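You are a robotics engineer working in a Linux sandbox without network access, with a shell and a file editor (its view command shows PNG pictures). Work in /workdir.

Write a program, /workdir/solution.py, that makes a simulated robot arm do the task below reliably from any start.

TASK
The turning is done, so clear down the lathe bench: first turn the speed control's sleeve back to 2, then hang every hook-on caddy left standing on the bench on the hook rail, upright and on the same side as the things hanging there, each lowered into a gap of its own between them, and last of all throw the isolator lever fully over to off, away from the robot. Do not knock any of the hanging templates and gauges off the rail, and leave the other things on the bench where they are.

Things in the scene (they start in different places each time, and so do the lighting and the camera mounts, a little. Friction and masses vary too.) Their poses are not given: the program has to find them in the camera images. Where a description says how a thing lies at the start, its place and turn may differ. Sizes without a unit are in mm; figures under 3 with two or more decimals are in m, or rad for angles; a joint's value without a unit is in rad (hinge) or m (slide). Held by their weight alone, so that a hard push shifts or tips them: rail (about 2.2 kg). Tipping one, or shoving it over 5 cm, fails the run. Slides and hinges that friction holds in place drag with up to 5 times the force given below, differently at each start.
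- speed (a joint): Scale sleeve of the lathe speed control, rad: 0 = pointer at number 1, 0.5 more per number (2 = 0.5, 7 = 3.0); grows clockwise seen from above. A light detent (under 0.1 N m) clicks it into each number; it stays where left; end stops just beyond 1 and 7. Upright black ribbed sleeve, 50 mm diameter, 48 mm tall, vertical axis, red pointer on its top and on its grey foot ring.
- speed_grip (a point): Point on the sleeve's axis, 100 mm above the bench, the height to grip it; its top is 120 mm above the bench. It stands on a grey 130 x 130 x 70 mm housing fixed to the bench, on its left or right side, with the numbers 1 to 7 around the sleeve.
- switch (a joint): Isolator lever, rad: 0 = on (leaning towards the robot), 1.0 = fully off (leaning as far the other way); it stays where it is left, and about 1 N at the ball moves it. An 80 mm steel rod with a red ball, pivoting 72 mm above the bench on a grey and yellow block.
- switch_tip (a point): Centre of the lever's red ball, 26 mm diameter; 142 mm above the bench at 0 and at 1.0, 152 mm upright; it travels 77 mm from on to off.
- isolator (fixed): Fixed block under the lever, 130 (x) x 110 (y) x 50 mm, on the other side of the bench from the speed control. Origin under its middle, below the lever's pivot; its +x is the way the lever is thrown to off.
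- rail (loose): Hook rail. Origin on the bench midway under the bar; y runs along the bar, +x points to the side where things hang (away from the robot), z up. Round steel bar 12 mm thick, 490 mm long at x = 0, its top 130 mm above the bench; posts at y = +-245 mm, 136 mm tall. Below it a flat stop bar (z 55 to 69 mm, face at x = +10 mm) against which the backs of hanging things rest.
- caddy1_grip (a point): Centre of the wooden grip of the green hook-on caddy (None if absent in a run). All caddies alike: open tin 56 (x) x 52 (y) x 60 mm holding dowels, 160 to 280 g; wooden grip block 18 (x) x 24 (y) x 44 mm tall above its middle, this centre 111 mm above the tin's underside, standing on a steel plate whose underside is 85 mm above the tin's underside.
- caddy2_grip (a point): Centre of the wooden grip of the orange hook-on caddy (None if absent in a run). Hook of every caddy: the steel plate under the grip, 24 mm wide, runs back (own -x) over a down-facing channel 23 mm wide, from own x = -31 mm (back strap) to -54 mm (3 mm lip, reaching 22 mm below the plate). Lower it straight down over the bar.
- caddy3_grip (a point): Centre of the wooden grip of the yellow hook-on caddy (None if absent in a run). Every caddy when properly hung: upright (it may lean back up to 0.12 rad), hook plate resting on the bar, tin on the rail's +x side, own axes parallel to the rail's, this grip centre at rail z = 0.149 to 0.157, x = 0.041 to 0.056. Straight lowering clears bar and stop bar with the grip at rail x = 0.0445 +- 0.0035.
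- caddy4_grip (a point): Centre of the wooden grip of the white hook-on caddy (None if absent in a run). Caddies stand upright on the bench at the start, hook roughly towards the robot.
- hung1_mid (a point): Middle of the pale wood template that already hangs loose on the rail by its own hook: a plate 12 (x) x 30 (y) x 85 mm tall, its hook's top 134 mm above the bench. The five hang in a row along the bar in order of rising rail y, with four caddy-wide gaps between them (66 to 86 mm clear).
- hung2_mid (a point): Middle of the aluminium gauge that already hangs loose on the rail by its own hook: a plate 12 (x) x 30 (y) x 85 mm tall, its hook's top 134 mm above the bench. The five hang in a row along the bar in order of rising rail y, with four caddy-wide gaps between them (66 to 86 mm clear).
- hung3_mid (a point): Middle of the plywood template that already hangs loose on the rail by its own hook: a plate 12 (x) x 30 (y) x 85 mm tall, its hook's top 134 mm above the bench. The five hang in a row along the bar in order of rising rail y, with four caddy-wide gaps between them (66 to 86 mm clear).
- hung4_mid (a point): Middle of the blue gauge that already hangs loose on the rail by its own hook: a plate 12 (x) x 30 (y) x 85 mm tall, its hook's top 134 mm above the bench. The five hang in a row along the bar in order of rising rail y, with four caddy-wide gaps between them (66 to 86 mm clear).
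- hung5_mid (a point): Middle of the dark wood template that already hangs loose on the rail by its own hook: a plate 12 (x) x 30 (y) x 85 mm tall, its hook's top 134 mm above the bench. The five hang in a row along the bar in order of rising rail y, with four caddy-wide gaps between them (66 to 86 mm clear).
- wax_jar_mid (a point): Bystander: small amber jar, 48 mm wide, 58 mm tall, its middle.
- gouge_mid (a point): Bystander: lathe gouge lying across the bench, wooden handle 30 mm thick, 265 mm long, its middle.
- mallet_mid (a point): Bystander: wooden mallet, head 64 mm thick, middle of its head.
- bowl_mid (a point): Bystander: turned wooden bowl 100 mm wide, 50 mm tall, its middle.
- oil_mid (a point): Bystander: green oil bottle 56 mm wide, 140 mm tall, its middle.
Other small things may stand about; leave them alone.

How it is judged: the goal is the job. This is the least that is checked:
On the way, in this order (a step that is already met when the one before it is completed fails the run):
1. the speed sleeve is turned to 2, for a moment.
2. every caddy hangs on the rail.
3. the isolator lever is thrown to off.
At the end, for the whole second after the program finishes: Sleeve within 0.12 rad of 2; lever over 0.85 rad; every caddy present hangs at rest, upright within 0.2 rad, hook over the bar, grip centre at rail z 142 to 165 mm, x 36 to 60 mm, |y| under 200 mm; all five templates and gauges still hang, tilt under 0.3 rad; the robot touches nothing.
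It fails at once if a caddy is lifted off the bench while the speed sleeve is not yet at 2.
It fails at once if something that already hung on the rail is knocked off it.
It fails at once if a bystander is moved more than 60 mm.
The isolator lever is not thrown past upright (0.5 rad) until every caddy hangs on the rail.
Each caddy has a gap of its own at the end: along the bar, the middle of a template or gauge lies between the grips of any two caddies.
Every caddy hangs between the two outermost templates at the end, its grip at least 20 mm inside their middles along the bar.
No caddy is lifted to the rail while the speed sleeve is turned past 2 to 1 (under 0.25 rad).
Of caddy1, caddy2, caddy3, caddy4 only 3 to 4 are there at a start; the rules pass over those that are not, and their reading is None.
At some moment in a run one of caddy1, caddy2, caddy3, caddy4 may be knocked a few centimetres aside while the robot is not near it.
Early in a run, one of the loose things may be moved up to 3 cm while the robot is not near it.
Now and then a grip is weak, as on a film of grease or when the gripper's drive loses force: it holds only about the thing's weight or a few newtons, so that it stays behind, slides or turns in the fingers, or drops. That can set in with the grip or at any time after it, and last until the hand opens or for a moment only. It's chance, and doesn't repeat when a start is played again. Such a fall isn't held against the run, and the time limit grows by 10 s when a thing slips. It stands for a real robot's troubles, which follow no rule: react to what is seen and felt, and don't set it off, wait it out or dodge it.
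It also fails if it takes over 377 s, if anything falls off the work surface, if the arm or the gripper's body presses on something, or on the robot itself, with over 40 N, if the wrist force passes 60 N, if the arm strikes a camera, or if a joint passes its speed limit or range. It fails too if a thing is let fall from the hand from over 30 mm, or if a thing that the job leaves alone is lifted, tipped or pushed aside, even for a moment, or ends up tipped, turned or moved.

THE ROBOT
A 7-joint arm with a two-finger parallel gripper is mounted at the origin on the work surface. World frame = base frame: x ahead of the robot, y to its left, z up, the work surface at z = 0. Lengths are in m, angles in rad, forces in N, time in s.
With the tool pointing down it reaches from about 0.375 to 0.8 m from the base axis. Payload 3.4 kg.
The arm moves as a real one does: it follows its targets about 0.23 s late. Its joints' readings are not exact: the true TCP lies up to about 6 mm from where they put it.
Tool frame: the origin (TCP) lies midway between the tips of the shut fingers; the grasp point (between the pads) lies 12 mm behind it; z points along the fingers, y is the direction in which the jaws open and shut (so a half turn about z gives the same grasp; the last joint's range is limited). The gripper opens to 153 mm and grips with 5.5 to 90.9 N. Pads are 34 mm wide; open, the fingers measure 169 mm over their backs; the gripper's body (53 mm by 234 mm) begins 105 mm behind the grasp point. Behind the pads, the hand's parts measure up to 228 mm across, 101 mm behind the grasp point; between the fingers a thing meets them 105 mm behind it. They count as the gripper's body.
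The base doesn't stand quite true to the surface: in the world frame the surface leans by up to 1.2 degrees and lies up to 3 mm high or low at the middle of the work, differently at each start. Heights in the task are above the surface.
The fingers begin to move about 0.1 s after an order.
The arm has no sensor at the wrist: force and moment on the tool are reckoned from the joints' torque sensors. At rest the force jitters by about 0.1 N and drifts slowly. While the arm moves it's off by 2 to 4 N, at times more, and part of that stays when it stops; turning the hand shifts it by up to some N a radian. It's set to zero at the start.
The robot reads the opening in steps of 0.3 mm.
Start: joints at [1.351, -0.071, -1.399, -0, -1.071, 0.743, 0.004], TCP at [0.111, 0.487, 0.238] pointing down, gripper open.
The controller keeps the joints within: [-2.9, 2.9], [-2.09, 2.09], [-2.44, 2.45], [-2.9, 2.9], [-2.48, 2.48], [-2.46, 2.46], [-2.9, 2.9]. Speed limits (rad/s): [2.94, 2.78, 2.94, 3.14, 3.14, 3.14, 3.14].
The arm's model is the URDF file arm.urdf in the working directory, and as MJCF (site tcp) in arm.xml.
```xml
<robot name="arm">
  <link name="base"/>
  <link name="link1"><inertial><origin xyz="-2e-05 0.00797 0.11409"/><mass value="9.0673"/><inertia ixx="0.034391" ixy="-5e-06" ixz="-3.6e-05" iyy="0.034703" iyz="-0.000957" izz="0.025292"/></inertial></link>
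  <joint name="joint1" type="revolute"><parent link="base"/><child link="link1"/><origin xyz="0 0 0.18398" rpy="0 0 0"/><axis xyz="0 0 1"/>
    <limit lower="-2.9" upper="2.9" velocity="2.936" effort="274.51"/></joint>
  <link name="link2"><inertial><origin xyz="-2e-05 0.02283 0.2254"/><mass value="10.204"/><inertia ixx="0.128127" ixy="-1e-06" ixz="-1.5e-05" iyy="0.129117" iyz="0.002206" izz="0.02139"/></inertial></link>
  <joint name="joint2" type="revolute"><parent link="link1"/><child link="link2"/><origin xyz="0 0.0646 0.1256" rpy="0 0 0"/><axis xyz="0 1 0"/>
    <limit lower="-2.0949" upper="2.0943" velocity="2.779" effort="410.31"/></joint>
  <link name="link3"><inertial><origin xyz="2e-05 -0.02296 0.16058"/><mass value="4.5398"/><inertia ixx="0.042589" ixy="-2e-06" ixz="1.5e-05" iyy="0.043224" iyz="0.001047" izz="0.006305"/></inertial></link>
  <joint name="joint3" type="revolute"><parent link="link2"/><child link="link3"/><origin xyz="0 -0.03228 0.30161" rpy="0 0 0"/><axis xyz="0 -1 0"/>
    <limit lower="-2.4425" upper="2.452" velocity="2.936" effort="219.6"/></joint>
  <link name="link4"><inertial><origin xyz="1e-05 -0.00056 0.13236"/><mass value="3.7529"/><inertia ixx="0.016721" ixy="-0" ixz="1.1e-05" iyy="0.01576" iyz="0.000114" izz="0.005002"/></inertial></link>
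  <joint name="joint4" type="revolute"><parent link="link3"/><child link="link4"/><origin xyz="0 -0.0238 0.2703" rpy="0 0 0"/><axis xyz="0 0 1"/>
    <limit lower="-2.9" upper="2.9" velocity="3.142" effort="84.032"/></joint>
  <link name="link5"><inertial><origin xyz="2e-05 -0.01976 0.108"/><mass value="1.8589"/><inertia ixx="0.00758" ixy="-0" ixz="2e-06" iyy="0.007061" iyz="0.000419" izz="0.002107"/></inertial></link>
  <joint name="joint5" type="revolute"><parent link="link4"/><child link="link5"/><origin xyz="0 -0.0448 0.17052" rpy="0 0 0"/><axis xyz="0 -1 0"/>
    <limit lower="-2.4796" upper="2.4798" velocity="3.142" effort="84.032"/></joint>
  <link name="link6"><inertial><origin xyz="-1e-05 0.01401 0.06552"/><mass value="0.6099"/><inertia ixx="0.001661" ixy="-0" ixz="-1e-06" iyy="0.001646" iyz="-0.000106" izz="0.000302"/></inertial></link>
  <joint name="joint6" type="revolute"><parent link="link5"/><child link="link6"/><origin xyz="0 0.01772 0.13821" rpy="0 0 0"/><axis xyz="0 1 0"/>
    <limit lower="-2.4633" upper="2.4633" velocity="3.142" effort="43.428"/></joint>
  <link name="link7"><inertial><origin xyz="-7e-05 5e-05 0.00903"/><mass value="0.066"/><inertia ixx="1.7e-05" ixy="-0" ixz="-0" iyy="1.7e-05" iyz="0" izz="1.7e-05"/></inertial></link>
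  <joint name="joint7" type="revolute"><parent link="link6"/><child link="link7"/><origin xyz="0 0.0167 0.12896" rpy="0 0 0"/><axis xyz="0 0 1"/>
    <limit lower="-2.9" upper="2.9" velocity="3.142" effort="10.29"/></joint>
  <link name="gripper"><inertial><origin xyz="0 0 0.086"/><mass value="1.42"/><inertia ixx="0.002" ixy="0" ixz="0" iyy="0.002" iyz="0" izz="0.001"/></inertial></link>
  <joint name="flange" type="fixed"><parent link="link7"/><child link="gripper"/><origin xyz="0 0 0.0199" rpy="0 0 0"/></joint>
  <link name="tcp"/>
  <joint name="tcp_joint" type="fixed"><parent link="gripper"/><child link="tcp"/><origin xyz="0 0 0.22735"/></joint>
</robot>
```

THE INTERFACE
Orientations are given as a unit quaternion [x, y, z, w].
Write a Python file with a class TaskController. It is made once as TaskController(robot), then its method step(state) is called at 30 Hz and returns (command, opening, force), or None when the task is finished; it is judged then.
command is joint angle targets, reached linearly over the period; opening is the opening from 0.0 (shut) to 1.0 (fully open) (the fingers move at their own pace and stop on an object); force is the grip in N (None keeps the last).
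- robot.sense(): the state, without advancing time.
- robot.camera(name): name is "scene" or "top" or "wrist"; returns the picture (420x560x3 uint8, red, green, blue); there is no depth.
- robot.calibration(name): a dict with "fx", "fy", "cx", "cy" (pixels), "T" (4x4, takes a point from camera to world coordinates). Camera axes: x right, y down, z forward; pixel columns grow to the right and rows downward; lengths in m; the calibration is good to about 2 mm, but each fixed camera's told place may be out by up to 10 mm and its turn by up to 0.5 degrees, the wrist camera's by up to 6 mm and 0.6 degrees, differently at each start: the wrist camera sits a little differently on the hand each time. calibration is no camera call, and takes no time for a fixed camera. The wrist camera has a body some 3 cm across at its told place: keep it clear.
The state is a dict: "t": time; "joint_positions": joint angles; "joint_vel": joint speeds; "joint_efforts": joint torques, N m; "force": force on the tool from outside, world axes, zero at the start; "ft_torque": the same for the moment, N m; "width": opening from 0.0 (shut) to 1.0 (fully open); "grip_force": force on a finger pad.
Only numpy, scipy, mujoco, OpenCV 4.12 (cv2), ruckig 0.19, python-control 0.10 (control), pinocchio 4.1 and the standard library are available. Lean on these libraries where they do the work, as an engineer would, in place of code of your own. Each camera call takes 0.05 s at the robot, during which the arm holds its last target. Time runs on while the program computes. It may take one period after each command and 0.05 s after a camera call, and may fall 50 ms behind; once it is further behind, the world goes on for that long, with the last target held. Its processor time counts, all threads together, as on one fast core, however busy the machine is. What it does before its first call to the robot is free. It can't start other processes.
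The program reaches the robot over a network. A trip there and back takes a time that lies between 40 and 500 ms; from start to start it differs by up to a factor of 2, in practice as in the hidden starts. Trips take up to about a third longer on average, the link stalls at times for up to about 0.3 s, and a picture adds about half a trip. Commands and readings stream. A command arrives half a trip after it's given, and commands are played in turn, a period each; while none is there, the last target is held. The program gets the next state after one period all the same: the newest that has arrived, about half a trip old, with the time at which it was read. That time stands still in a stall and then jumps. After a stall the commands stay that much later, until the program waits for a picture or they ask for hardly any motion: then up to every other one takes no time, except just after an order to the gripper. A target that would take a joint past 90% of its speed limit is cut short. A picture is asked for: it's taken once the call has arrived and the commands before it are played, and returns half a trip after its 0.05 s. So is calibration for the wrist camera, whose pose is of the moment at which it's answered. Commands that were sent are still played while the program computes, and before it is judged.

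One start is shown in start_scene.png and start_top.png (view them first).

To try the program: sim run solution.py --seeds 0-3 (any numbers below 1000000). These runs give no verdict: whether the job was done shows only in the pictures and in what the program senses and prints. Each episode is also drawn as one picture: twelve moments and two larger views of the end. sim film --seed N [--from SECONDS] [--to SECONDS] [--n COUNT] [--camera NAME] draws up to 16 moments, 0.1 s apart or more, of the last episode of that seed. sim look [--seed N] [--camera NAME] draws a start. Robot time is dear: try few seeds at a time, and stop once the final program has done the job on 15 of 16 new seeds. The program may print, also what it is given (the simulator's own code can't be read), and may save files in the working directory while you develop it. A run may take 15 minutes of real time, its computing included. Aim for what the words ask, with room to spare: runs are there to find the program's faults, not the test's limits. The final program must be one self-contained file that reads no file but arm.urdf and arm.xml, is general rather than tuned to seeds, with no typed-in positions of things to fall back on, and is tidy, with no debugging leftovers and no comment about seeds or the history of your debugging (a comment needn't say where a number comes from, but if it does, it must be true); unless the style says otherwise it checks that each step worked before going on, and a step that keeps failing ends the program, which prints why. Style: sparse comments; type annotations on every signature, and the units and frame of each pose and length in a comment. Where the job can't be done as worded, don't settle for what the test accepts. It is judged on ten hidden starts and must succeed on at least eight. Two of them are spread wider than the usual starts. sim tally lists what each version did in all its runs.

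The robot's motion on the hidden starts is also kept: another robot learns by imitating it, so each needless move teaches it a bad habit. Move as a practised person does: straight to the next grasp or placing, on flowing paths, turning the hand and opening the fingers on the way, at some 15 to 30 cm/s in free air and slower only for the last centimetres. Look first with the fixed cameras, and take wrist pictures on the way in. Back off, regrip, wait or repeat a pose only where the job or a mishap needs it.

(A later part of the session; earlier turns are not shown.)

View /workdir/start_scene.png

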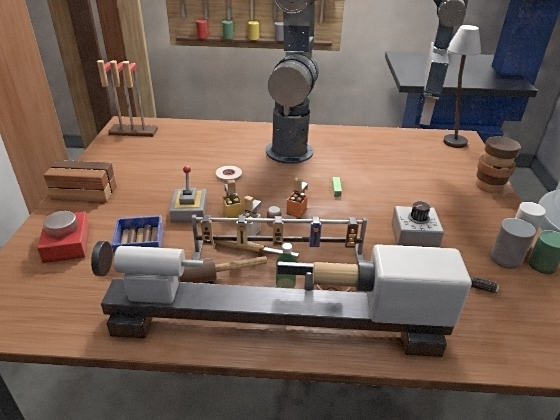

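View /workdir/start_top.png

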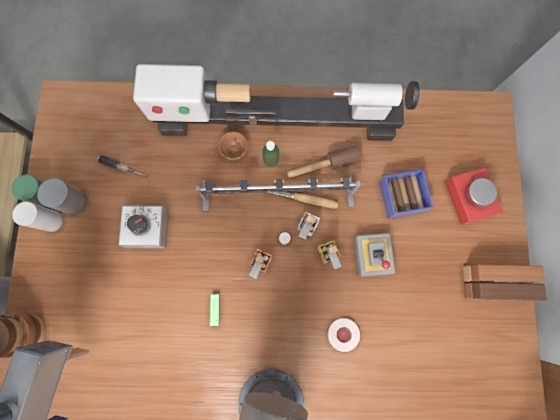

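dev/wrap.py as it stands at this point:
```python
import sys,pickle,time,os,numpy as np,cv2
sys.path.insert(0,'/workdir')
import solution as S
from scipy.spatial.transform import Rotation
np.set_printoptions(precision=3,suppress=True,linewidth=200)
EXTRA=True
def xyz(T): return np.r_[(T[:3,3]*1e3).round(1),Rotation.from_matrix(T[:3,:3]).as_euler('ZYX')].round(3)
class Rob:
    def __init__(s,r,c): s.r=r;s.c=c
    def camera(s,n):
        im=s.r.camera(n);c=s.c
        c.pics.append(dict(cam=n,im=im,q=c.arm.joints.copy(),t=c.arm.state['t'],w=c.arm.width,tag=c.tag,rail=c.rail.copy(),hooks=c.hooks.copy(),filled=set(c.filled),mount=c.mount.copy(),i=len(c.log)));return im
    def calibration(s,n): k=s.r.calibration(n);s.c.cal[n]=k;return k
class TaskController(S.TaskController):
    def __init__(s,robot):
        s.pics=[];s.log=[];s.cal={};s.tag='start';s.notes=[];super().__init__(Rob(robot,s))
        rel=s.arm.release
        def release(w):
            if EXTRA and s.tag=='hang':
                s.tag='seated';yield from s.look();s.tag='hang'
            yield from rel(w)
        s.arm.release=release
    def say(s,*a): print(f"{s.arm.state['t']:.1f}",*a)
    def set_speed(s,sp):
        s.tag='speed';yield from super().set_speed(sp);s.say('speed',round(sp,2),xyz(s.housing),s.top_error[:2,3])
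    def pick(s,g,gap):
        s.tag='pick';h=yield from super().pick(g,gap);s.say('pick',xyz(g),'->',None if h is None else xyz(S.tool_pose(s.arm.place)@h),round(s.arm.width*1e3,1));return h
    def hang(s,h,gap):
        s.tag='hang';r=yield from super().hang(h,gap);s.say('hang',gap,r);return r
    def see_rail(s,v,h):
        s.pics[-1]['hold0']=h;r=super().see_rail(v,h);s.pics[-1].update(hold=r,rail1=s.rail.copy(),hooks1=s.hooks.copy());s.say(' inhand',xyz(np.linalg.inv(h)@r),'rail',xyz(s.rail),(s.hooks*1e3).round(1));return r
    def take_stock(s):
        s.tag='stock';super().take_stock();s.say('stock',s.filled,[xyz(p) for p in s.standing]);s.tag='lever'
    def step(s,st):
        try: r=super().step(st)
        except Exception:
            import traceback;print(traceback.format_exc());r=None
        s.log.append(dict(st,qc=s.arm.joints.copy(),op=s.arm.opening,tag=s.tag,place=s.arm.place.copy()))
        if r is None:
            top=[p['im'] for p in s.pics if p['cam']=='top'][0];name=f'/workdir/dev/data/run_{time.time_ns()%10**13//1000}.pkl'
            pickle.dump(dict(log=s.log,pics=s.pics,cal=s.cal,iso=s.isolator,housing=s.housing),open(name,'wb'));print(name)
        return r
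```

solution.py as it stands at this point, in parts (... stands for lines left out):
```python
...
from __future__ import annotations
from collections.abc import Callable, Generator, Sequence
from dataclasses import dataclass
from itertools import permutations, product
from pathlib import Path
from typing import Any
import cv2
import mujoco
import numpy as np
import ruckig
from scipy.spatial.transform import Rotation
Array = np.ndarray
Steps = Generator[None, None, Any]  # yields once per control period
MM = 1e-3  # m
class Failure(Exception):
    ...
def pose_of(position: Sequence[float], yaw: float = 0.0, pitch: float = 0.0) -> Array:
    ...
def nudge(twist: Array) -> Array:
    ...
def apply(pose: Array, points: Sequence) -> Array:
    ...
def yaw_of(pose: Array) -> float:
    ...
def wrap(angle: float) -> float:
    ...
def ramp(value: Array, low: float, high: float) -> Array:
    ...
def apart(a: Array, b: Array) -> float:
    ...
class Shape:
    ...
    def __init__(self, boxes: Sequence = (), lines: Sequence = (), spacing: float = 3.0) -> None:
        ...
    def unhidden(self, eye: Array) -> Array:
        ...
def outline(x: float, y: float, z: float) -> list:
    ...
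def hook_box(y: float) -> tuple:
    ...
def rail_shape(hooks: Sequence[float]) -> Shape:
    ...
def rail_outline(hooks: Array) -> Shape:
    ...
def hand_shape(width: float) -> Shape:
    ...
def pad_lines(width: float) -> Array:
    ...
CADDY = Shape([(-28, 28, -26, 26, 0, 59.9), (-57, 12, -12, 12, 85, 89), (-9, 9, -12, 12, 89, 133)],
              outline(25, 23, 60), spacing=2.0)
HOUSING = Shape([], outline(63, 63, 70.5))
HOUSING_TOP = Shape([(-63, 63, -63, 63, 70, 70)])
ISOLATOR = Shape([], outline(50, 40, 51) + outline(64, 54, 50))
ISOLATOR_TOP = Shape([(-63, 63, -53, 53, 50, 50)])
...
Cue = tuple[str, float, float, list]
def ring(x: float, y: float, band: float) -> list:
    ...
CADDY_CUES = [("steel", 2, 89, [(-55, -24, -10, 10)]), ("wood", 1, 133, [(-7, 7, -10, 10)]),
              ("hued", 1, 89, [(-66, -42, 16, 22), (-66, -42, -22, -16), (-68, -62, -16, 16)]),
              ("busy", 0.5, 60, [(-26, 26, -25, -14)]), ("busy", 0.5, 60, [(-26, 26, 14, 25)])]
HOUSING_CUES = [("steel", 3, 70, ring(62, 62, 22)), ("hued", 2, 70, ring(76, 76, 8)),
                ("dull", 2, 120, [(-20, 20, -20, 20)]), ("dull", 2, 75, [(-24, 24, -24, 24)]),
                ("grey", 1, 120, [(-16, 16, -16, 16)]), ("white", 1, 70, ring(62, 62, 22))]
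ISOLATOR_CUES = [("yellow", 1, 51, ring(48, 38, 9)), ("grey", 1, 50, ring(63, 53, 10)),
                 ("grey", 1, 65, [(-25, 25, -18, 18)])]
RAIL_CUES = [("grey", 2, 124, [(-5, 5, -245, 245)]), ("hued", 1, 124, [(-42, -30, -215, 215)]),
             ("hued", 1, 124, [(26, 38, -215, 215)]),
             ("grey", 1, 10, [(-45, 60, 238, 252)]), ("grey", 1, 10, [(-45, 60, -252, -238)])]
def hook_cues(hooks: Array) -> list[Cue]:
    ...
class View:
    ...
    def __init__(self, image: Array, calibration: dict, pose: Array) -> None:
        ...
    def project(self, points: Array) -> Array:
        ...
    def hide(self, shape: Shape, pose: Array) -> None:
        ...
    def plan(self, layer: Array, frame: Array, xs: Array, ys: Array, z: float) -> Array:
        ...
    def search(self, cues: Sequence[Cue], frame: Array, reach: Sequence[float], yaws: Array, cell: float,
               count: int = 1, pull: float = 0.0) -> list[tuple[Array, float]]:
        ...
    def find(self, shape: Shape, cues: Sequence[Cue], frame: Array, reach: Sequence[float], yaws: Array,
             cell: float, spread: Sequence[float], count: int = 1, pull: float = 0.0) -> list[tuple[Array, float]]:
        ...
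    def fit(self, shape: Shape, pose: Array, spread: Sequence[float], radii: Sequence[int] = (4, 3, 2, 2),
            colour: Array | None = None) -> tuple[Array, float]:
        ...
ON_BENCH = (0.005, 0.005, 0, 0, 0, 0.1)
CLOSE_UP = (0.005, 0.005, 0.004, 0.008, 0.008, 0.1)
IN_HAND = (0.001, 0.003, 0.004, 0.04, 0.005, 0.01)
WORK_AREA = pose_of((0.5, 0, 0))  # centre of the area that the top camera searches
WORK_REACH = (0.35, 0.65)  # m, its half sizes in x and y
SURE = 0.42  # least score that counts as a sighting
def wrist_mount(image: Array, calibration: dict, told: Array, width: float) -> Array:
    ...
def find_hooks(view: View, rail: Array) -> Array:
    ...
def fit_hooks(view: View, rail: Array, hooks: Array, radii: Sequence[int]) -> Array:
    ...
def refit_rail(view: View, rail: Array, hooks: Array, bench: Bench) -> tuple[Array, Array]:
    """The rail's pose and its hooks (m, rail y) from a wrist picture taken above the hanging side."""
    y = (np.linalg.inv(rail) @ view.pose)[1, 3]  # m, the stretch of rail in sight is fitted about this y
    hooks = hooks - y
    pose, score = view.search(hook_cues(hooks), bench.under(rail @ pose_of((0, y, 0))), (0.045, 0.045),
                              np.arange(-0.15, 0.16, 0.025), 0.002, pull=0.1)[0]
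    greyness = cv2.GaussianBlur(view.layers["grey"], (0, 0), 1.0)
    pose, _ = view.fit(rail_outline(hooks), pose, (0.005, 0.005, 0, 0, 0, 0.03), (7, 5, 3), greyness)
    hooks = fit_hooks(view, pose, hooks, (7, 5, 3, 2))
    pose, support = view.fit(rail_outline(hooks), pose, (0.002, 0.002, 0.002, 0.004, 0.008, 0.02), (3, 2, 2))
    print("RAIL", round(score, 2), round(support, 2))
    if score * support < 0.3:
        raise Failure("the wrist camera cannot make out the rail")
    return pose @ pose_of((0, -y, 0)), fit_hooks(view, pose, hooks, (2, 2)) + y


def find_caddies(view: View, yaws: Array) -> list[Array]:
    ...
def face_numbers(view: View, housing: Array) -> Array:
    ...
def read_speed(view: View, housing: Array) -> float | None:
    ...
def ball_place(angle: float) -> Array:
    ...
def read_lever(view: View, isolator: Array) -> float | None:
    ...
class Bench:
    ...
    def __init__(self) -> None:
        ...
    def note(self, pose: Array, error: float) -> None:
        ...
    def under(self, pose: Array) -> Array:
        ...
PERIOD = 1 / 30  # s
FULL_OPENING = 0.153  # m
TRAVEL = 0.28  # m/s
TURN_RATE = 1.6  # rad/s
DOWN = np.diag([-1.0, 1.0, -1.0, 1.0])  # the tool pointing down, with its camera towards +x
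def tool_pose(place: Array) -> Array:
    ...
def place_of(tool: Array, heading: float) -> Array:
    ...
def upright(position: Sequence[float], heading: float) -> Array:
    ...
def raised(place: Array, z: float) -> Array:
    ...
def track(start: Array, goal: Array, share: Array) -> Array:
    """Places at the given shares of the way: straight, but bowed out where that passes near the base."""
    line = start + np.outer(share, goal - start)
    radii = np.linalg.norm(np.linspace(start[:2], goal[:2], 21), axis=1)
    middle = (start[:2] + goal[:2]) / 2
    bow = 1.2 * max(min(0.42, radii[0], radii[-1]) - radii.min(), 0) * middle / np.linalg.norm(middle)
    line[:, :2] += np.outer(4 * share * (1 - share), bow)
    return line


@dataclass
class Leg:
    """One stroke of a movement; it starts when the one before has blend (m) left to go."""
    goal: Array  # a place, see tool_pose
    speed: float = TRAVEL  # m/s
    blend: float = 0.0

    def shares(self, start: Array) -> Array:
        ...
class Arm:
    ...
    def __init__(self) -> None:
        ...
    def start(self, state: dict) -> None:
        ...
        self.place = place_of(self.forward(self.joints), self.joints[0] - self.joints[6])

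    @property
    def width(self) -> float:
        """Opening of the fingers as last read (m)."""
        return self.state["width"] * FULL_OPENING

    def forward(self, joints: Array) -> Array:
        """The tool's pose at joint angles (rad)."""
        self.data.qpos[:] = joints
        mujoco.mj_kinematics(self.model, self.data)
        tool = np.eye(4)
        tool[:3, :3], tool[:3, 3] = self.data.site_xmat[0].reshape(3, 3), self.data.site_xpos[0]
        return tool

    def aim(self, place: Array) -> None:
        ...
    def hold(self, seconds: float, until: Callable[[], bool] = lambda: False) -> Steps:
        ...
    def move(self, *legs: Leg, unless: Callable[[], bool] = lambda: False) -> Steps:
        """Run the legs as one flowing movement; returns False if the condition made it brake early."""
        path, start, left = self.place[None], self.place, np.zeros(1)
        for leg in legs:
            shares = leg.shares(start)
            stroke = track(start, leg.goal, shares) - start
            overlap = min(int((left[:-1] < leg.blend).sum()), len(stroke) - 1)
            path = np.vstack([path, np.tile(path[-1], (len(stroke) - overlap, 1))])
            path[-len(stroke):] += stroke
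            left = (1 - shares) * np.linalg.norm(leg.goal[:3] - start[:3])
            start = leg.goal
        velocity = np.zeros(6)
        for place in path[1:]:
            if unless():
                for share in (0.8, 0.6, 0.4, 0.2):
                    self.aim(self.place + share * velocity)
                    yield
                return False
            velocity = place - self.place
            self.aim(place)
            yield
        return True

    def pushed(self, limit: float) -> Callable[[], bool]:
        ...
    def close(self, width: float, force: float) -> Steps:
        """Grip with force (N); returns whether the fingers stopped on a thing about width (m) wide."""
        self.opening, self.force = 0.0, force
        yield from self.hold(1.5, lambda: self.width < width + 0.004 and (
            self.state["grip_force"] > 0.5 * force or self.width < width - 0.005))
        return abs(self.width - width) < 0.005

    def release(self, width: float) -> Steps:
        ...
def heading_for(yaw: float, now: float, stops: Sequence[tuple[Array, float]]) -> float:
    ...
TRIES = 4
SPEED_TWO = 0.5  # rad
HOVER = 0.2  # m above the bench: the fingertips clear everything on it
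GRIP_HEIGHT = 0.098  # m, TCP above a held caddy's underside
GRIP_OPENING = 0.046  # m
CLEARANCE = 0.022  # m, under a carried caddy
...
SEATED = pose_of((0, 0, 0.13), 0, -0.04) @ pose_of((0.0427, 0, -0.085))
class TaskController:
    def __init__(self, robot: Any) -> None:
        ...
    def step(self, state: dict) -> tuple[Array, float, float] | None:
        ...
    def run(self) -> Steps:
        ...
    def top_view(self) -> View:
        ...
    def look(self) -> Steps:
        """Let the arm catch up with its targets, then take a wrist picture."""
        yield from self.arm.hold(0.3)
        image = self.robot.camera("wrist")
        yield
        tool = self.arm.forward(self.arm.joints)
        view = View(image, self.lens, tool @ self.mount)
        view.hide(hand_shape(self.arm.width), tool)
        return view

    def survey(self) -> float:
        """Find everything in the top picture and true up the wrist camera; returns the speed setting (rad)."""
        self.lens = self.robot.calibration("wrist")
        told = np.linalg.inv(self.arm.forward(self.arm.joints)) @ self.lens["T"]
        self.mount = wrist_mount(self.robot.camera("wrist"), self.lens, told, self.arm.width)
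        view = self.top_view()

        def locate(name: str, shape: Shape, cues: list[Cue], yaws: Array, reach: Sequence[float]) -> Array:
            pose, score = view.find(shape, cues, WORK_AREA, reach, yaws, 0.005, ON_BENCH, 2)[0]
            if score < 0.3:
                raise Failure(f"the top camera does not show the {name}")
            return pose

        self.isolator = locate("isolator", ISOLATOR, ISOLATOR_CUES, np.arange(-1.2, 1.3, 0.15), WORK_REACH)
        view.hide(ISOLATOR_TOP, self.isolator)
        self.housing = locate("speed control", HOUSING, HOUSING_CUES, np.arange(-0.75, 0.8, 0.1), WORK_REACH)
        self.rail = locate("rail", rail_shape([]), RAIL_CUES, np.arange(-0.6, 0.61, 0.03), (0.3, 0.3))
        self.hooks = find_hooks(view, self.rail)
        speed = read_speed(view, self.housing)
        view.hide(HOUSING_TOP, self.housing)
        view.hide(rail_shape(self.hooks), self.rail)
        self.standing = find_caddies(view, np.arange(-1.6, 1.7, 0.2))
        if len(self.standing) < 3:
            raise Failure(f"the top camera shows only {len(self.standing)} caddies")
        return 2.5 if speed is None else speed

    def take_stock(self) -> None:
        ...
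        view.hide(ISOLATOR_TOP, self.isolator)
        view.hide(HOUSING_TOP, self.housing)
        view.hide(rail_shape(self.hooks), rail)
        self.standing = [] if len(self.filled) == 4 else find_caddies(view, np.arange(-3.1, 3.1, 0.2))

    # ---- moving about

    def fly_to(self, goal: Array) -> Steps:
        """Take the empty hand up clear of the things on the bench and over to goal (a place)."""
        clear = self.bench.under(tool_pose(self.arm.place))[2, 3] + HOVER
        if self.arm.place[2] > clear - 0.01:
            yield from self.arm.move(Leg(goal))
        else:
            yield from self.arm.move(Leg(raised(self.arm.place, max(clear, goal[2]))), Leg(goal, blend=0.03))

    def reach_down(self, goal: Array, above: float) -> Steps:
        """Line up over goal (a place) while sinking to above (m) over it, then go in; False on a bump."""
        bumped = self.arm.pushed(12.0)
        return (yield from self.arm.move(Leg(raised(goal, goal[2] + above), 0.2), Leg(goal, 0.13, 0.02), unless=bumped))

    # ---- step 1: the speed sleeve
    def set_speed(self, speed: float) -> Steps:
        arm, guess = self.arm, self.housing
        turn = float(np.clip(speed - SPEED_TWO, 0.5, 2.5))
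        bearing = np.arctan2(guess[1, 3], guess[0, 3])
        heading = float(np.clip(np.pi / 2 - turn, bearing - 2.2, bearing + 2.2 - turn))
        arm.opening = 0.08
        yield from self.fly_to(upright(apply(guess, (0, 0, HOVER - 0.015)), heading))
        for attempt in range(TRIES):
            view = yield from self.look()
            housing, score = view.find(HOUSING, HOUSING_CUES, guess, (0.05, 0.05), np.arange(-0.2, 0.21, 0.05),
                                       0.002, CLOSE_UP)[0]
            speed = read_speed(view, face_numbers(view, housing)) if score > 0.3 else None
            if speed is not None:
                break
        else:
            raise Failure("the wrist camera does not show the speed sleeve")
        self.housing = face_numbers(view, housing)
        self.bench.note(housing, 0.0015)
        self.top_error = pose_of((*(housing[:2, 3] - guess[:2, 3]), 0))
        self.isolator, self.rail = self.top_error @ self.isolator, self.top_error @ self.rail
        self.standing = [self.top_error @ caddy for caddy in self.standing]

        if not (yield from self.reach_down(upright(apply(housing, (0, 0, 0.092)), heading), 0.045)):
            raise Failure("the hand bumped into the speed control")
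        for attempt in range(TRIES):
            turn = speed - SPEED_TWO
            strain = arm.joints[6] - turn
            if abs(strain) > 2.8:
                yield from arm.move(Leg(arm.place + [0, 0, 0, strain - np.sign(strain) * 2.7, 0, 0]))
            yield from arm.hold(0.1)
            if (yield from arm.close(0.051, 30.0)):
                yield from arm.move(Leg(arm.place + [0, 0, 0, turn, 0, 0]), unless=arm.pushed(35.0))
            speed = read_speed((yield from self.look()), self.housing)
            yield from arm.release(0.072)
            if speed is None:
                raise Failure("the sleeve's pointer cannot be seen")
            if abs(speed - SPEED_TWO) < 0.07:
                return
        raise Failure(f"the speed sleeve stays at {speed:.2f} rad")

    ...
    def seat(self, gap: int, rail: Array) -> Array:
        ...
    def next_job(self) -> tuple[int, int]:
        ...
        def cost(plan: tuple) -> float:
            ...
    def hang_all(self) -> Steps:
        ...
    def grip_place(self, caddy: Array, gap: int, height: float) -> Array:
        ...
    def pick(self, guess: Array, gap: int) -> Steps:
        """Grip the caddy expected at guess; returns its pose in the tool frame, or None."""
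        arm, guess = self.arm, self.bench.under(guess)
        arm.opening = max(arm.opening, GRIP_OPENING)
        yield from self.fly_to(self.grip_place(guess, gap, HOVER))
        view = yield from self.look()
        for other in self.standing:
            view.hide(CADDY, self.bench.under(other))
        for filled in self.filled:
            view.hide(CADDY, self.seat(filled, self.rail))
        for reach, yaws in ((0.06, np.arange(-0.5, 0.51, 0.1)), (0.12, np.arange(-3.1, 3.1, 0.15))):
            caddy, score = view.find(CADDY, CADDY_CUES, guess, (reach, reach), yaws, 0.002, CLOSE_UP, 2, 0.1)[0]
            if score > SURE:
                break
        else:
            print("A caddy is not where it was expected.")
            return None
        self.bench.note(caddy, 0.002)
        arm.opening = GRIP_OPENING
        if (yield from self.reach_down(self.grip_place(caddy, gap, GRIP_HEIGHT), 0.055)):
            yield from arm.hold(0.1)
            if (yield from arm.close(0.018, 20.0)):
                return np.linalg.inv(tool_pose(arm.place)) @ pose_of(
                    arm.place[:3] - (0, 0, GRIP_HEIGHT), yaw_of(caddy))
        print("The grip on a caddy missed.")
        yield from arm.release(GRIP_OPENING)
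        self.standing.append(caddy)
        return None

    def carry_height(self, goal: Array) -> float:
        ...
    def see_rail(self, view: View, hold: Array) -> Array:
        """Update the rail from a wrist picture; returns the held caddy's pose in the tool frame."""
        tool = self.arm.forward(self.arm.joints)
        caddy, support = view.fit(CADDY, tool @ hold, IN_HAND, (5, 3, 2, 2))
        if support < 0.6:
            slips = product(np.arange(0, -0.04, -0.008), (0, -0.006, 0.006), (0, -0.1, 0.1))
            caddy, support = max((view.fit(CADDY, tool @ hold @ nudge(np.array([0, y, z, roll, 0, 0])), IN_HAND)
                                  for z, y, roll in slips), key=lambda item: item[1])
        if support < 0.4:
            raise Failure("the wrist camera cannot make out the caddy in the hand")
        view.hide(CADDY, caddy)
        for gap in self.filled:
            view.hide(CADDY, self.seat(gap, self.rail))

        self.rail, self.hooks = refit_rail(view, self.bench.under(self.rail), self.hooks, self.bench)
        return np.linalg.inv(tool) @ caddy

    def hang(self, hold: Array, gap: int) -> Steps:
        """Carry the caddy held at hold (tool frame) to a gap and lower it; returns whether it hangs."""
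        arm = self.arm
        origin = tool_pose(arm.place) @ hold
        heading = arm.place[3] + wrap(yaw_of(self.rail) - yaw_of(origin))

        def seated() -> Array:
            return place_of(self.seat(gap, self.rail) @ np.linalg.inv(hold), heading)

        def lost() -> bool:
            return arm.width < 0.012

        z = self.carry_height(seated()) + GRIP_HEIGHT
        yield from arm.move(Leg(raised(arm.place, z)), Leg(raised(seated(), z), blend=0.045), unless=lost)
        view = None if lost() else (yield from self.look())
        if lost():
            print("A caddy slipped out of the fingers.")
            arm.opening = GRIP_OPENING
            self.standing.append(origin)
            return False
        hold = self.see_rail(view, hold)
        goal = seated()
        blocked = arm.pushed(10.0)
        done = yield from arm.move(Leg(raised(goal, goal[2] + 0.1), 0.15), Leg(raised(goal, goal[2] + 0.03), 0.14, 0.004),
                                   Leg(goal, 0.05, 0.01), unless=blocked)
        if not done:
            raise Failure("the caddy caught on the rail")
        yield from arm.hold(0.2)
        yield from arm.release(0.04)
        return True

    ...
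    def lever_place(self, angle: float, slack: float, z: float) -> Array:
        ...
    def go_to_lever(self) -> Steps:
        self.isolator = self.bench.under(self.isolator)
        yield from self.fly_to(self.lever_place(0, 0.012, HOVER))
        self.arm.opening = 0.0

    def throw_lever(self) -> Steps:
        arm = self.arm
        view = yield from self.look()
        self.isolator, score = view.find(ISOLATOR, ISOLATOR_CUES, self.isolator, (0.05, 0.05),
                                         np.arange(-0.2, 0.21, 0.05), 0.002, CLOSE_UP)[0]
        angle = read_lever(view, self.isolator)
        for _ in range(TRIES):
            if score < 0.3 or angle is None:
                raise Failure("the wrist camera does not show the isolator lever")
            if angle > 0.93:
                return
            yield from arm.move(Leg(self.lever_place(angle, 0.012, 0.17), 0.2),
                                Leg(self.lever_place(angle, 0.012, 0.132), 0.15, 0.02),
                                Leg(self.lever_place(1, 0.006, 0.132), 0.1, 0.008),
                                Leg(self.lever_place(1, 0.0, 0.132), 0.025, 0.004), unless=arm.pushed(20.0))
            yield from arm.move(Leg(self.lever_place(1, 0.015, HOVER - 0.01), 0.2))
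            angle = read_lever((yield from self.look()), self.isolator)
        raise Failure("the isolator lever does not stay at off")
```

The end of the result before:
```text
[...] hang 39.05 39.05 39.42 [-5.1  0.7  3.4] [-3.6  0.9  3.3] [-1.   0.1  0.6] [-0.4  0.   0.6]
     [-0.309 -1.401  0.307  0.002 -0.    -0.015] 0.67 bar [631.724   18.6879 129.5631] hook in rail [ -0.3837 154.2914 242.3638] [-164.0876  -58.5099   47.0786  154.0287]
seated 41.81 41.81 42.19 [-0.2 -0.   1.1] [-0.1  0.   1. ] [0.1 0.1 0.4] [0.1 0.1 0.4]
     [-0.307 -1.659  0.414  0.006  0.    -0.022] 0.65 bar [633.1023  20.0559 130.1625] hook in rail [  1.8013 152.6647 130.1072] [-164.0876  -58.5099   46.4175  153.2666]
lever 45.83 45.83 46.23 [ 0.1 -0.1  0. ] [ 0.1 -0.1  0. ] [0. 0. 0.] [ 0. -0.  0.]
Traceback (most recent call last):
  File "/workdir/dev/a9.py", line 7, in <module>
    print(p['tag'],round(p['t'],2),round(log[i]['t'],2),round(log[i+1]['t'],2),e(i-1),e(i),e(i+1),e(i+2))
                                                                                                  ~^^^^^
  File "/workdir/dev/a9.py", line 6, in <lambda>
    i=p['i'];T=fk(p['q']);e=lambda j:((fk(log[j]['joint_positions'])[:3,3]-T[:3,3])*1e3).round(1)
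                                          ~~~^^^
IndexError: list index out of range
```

```bash
cd /workdir; cat > dev/ed.py <<'E'
class Ed:
    def __init__(s,f='/workdir/solution.py'): s.f=f;s.s=open(f).read()
    def rep(s,a,b):
        assert s.s.count(a)==1,(s.s.count(a),a);s.s=s.s.replace(a,b)
    def between(s,a,b,new):
        i=s.s.index(a);j=s.s.index(b,i);s.s=s.s[:i]+new+s.s[j:]
    def save(s): open(s.f,'w').write(s.s)
E
cd dev; python - <<'E'
from ed import *
e=Ed()
e.rep('''    print("RAIL", round(score, 2), round(support, 2))\n''','')
e.rep('''        yield from self.arm.hold(0.3)
        image = self.robot.camera("wrist")
        yield
        tool = self.arm.forward(self.arm.joints)
''','''        yield from self.arm.hold(0.5, lambda: apart(self.arm.tool, tool_pose(self.arm.place)) < 0.0012 and self.arm.still)
        image = self.robot.camera("wrist")
        yield
        tool = self.arm.tool
''')
e.rep('''        tool = self.arm.forward(self.arm.joints)
        caddy, support''','''        tool = self.arm.tool
        caddy, support''')
e.rep("np.linalg.inv(self.arm.forward(self.arm.joints)) @ self.lens","np.linalg.inv(self.arm.tool) @ self.lens")
e.rep('''    def forward(self''','''    @property
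    def tool(self) -> Array:
        """The tool's pose as last read."""
        return self.forward(self.state["joint_positions"])

    @property
    def still(self) -> bool:
        return bool(abs(self.state["joint_positions"] - self.joints).max() < 0.005)

    def forward(self''')
e.rep("apart(self.arm.tool, tool_pose(self.arm.place)) < 0.0012 and self.arm.still","self.arm.arrived")
e.rep('''    def still(self) -> bool:
        return bool(abs(self.state["joint_positions"] - self.joints).max() < 0.005)''','''    def arrived(self) -> bool:
        return bool(np.linalg.norm(self.tool[:3, 3] - self.place[:3]) < 0.0015
                    and abs(self.state["joint_positions"] - self.joints).max() < 0.01)''')
e.rep('''        self.opening, self.force = 0.0, force
''','''        self.force = force
        for self.opening in width + np.arange(0.008, -0.003, -0.002):
            yield
        self.opening = 0.0
''')
e.rep('''    blend: float = 0.0
''','''    blend: float = 0.0
    opening: float | None = None  # m, ordered on the way
''')
e.rep("path, start, left = self.place[None], self.place, np.zeros(1)","path, start, left, openings = self.place[None], self.place, np.zeros(1), {}")
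e.rep('''            left = (1 - shares)''','''            if leg.opening is not None:
                openings[len(path) - len(stroke) + max(overlap, len(stroke) // 3)] = leg.opening
            left = (1 - shares)''')
e.rep("for place in path[1:]:","for i, place in enumerate(path[1:], 1):")
e.rep('''            velocity = place - self.place
''','''            velocity = place - self.place
            self.opening = openings.get(i, self.opening)
''')
e.between("    def fly_to","    def reach_down",'''    def fly_to(self, goal: Array, opening: float) -> Steps:
        """Take the empty hand up clear of the things on the bench and over to goal (a place), opening (m) set."""
        clear = self.bench.under(tool_pose(self.arm.place))[2, 3] + HOVER
        rise = [Leg(raised(self.arm.place, max(clear, goal[2])))] if self.arm.place[2] < clear - 0.01 else []
        yield from self.arm.move(*rise, Leg(goal, blend=0.03, opening=opening))

''')
e.rep('''        arm.opening = 0.08
        yield from self.fly_to(upright(apply(guess, (0, 0, HOVER - 0.015)), heading))''','''        yield from self.fly_to(upright(apply(guess, (0, 0, HOVER - 0.01)), heading), 0.076)''')
e.rep('''        arm.opening = max(arm.opening, GRIP_OPENING)
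        yield from self.fly_to(self.grip_place(guess, gap, HOVER))''','''        yield from self.fly_to(self.grip_place(guess, gap, HOVER), GRIP_OPENING)''')
e.rep('''        arm.opening = GRIP_OPENING
        if (yield from self.reach''','''        if (yield from self.reach''')
e.rep('''        yield from self.fly_to(self.lever_place(0, 0.012, HOVER))
        self.arm.opening = 0.0''','''        yield from self.fly_to(self.lever_place(0, 0.01, HOVER), 0.0)''')
e.rep('''            yield from arm.hold(0.1)
            if (yield from arm.close(0.051, 30.0)):
                yield from arm.move(Leg(arm.place + [0, 0, 0, turn, 0, 0]), unless=arm.pushed(35.0))''','''            jammed = arm.pushed(40.0)
            if (yield from arm.close(0.05, 30.0)):
                yield from arm.move(Leg(arm.place + [0, 0, 0, turn, 0, 0]), unless=jammed)''')
e.rep('''            yield from arm.hold(0.1)
            if (yield from arm.close(0.018''','''            yield from arm.hold(0.1)
            if (yield from arm.close(0.018''')
e.rep("Leg(goal, 0.13, 0.02), unless=bumped","Leg(goal, 0.15, 0.03), unless=bumped")
e.rep('''Leg(raised(goal, goal[2] + 0.1), 0.15), Leg(raised(goal, goal[2] + 0.03), 0.14, 0.004),
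                                   Leg(goal, 0.05, 0.01), unless=blocked)''','''Leg(raised(goal, arm.place[2]), 0.15), Leg(raised(goal, goal[2] + 0.026), 0.16, 0.006),
                                   Leg(goal, 0.05, 0.008), unless=blocked)''')
e.between("            yield from arm.move(Leg(self.lever_place(angle","            yield from arm.move(Leg(self.lever_place(1, 0.015",'''            yield from arm.move(Leg(self.lever_place(angle, 0.01, 0.17), 0.2),
                                Leg(self.lever_place(angle, 0.01, 0.132), 0.15, 0.02),
                                Leg(self.lever_place(angle, -0.008, 0.132), 0.04, 0.006),
                                Leg(self.lever_place(1, 0.005, 0.132), 0.09, 0.004),
                                Leg(self.lever_place(1, 0.0, 0.132), 0.025, 0.003), unless=arm.pushed(20.0))
''')
e.rep('''            arm.opening = GRIP_OPENING
            self.standing.append(origin)''','''            self.standing.append(origin)''')
e.save()
e=Ed('wrap.py');e.rep("r=super().see_rail(v,h);","s.pics[-1]['q']=s.arm.state['joint_positions'];r=super().see_rail(v,h);");e.save()
E
cd ..; sim run dev/wrap.py --seeds 2-5
```

```text
seed 2: ran (53.47 s, 1.22 s of it while the program computed)
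  peaks (forces smoothed over 0.04 s; joint_speed as a share of its limit): {'wrist_N': 40.73, 'joint_speed': 0.5}
  printed:
    9.2 speed 2.47 [463.8   362.6    -2.7    -0.031   0.001  -0.   ] [-0.01  -0.009]
    13.6 pick [386.4   215.6    -0.     -0.233   0.      0.   ] -> [389.8   213.7    -1.5    -0.266   0.      0.   ] 17.9
    16.7  inhand [-0.5    2.3    2.6    0.    -0.002  0.016] rail [585.6    45.     -2.6    -0.027   0.006  -0.   ] [-213.8 -112.8   -0.7  102.9  216. ]
    20.0 hang 3 True
    24.5 pick [424.2    73.      0.      0.357   0.      0.   ] -> [425.6    74.3    -0.3     0.333   0.      0.   ] 17.9
    27.5  inhand [-0.3    1.9    0.6   -0.007 -0.002  0.012] rail [587.2    33.     -0.8    -0.024   0.011  -0.   ] [-213.8 -110.9    0.6  102.5  216. ]
    30.5 hang 1 True
    34.6 pick [507.5   2.7  -0.   -0.2   0.    0. ] -> [507.9     5.3    -1.     -0.192   0.      0.   ] 17.9
    A caddy slipped out of the fingers.
    35.7 hang 0 False
    39.2 pick [507.9     5.3    -1.     -0.192   0.      0.   ] -> [504.8     5.8    -0.6    -0.184   0.      0.   ] 17.9
    42.0  inhand [-0.4    0.9   -0.4   -0.004 -0.002  0.008] rail [587.4    33.2    -0.5    -0.023   0.012   0.001] [-213.8 -111.1    0.4  102.5  216. ]
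    44.8 hang 0 True
    47.2 stock {0, 1, 3} []
    Stopped: the wrist camera does not show the isolator lever.
    /workdir/dev/data/run_168914804.pkl
seed 3: ran (58.39 s, 1.42 s of it while the program computed)
  peaks (forces smoothed over 0.04 s; joint_speed as a share of its limit): {'wrist_N': 44.07, 'joint_speed': 0.49}
  printed:
    9.8 speed 1.89 [462.4   471.8   -10.1    -0.058  -0.009   0.001] [0.002 0.001]
    14.7 pick [542.3   285.9    -0.      0.022   0.      0.   ] -> [543.    281.7    -2.6    -0.044   0.      0.   ] 17.9
    17.6  inhand [-0.1    1.9    0.8   -0.008 -0.002  0.006] rail [616.9   115.2    -3.7     0.031  -0.001   0.   ] [-213.3 -102.6   -3.4  102.6  211.1]
    21.1 hang 2 True
    26.4 pick [ 446.3   -133.5     -0.      -0.464    0.      -0.   ] -> [ 441.2   -134.4     -3.6     -0.459    0.       0.   ] 17.9
    29.8  inhand [-0.     1.6   -1.5   -0.007 -0.002  0.004] rail [617.1   116.8    -3.2     0.031  -0.001  -0.   ] [-213.3 -102.6   -1.8  103.   211.1]
    33.2 hang 1 True
    38.9 pick [ 384.3   -239.1     -0.       0.037    0.      -0.   ] -> [ 356.9   -168.2     -6.7     -0.072    0.       0.   ] 17.9
    42.4  inhand [-0.2    1.6   -0.9   -0.006 -0.001  0.002] rail [618.6   117.3    -2.2     0.029  -0.003   0.   ] [-215.2 -104.2   -2.5  103.   211.1]
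    45.8 hang 0 True
    47.8 stock {0, 1, 2} []
    Done: speed at 2, caddies hung, isolator off.
    /workdir/dev/data/run_160535551.pkl
seed 4: ran (33.15 s, 0.81 s of it while the program computed)
  peaks (forces smoothed over 0.04 s; joint_speed as a share of its limit): {'wrist_N': 19.16, 'joint_speed': 0.48}
  printed:
    11.6 speed 2.13 [ 358.7   -416.8      1.       0.038    0.011    0.   ] [ 0.    -0.007]
    16.5 pick [ 521.7  -230.7    -0.      0.23    0.     -0.  ] -> [ 527.   -230.8     2.1     0.24    0.      0.  ] 18.2
    19.6  inhand [-0.8    0.5    1.2   -0.005 -0.002 -0.007] rail [639.9    92.6     1.6     0.077   0.017   0.   ] [-210.9 -109.3    0.   103.9  212.8]
    22.9 hang 0 True
    27.3 pick [559.8   -22.2    -0.     -0.098   0.     -0.   ] -> [556.9    -7.2     2.3    -0.114   0.      0.   ] 17.9
    30.1  inhand [-0.4   -0.3   -0.7   -0.    -0.001 -0.012] rail [638.8    91.6     2.1     0.076   0.022  -0.   ] [-210.9 -109.     1.1  104.6  212.8]
    Stopped: the caddy caught on the rail.
    /workdir/dev/data/run_129211735.pkl
seed 5: ran (62.73 s, 1.0 s of it while the program computed)
  peaks (forces smoothed over 0.04 s; joint_speed as a share of its limit): {'wrist_N': 50.19, 'joint_speed': 0.5}
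  printed:
    9.0 speed 2.64 [392.2   333.     -1.2     0.184  -0.001   0.002] [ 0.    -0.005]
    13.3 pick [405.    172.9    -0.     -0.203   0.      0.   ] -> [406.2   169.8     2.1    -0.228   0.      0.   ] 17.9
    16.6  inhand [ 0.     1.4   -1.1   -0.003 -0.     0.012] rail [667.2   -27.4    -0.     -0.042   0.005   0.   ] [-212.5 -102.1    2.7  105.1  200.3]
    19.4 hang 3 True
    23.6 pick [565.7   209.3    -0.      0.339   0.      0.   ] -> [566.2   207.3     1.4     0.314   0.      0.   ] 17.9
    26.8  inhand [ 0.     1.3   -0.4   -0.004 -0.     0.015] rail [664.    -27.6     1.8    -0.059   0.013   0.001] [-212.5 -102.1    2.7  105.1  200.4]
    29.8 hang 2 True
    34.4 pick [449.7     7.3    -0.     -0.023   0.      0.   ] -> [449.8     5.2    -3.     -0.037   0.      0.   ] 17.9
    37.7  inhand [ 0.1    2.1    0.6   -0.007 -0.001  0.019] rail [662.8   -35.4     0.     -0.067   0.01   -0.   ] [-212.5 -101.     4.   104.8  200.4]
    40.7 hang 1 True
    45.1 pick [ 520.9   -235.4     -0.       0.368    0.       0.   ] -> [ 519.9   -239.8     -5.5      0.378    0.       0.   ] 17.9
    47.9  inhand [ 0.1    2.6   -0.7   -0.005 -0.001  0.019] rail [666.    -34.5    -2.2    -0.07    0.005  -0.   ] [-213.9 -102.4    3.3  104.8  200.4]
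    50.7 hang 0 True
    53.1 stock {0, 1, 2, 3} []
    Done: speed at 2, caddies hung, isolator off.
    /workdir/dev/data/run_169455515.pkl
seed 2 drawn, picture: /workdir/pics/film_8_2.png
seed 3 drawn, picture: /workdir/pics/film_8_3.png
seed 4 drawn, picture: /workdir/pics/film_8_4.png
seed 5 drawn, picture: /workdir/pics/film_8_5.png
4 run
```

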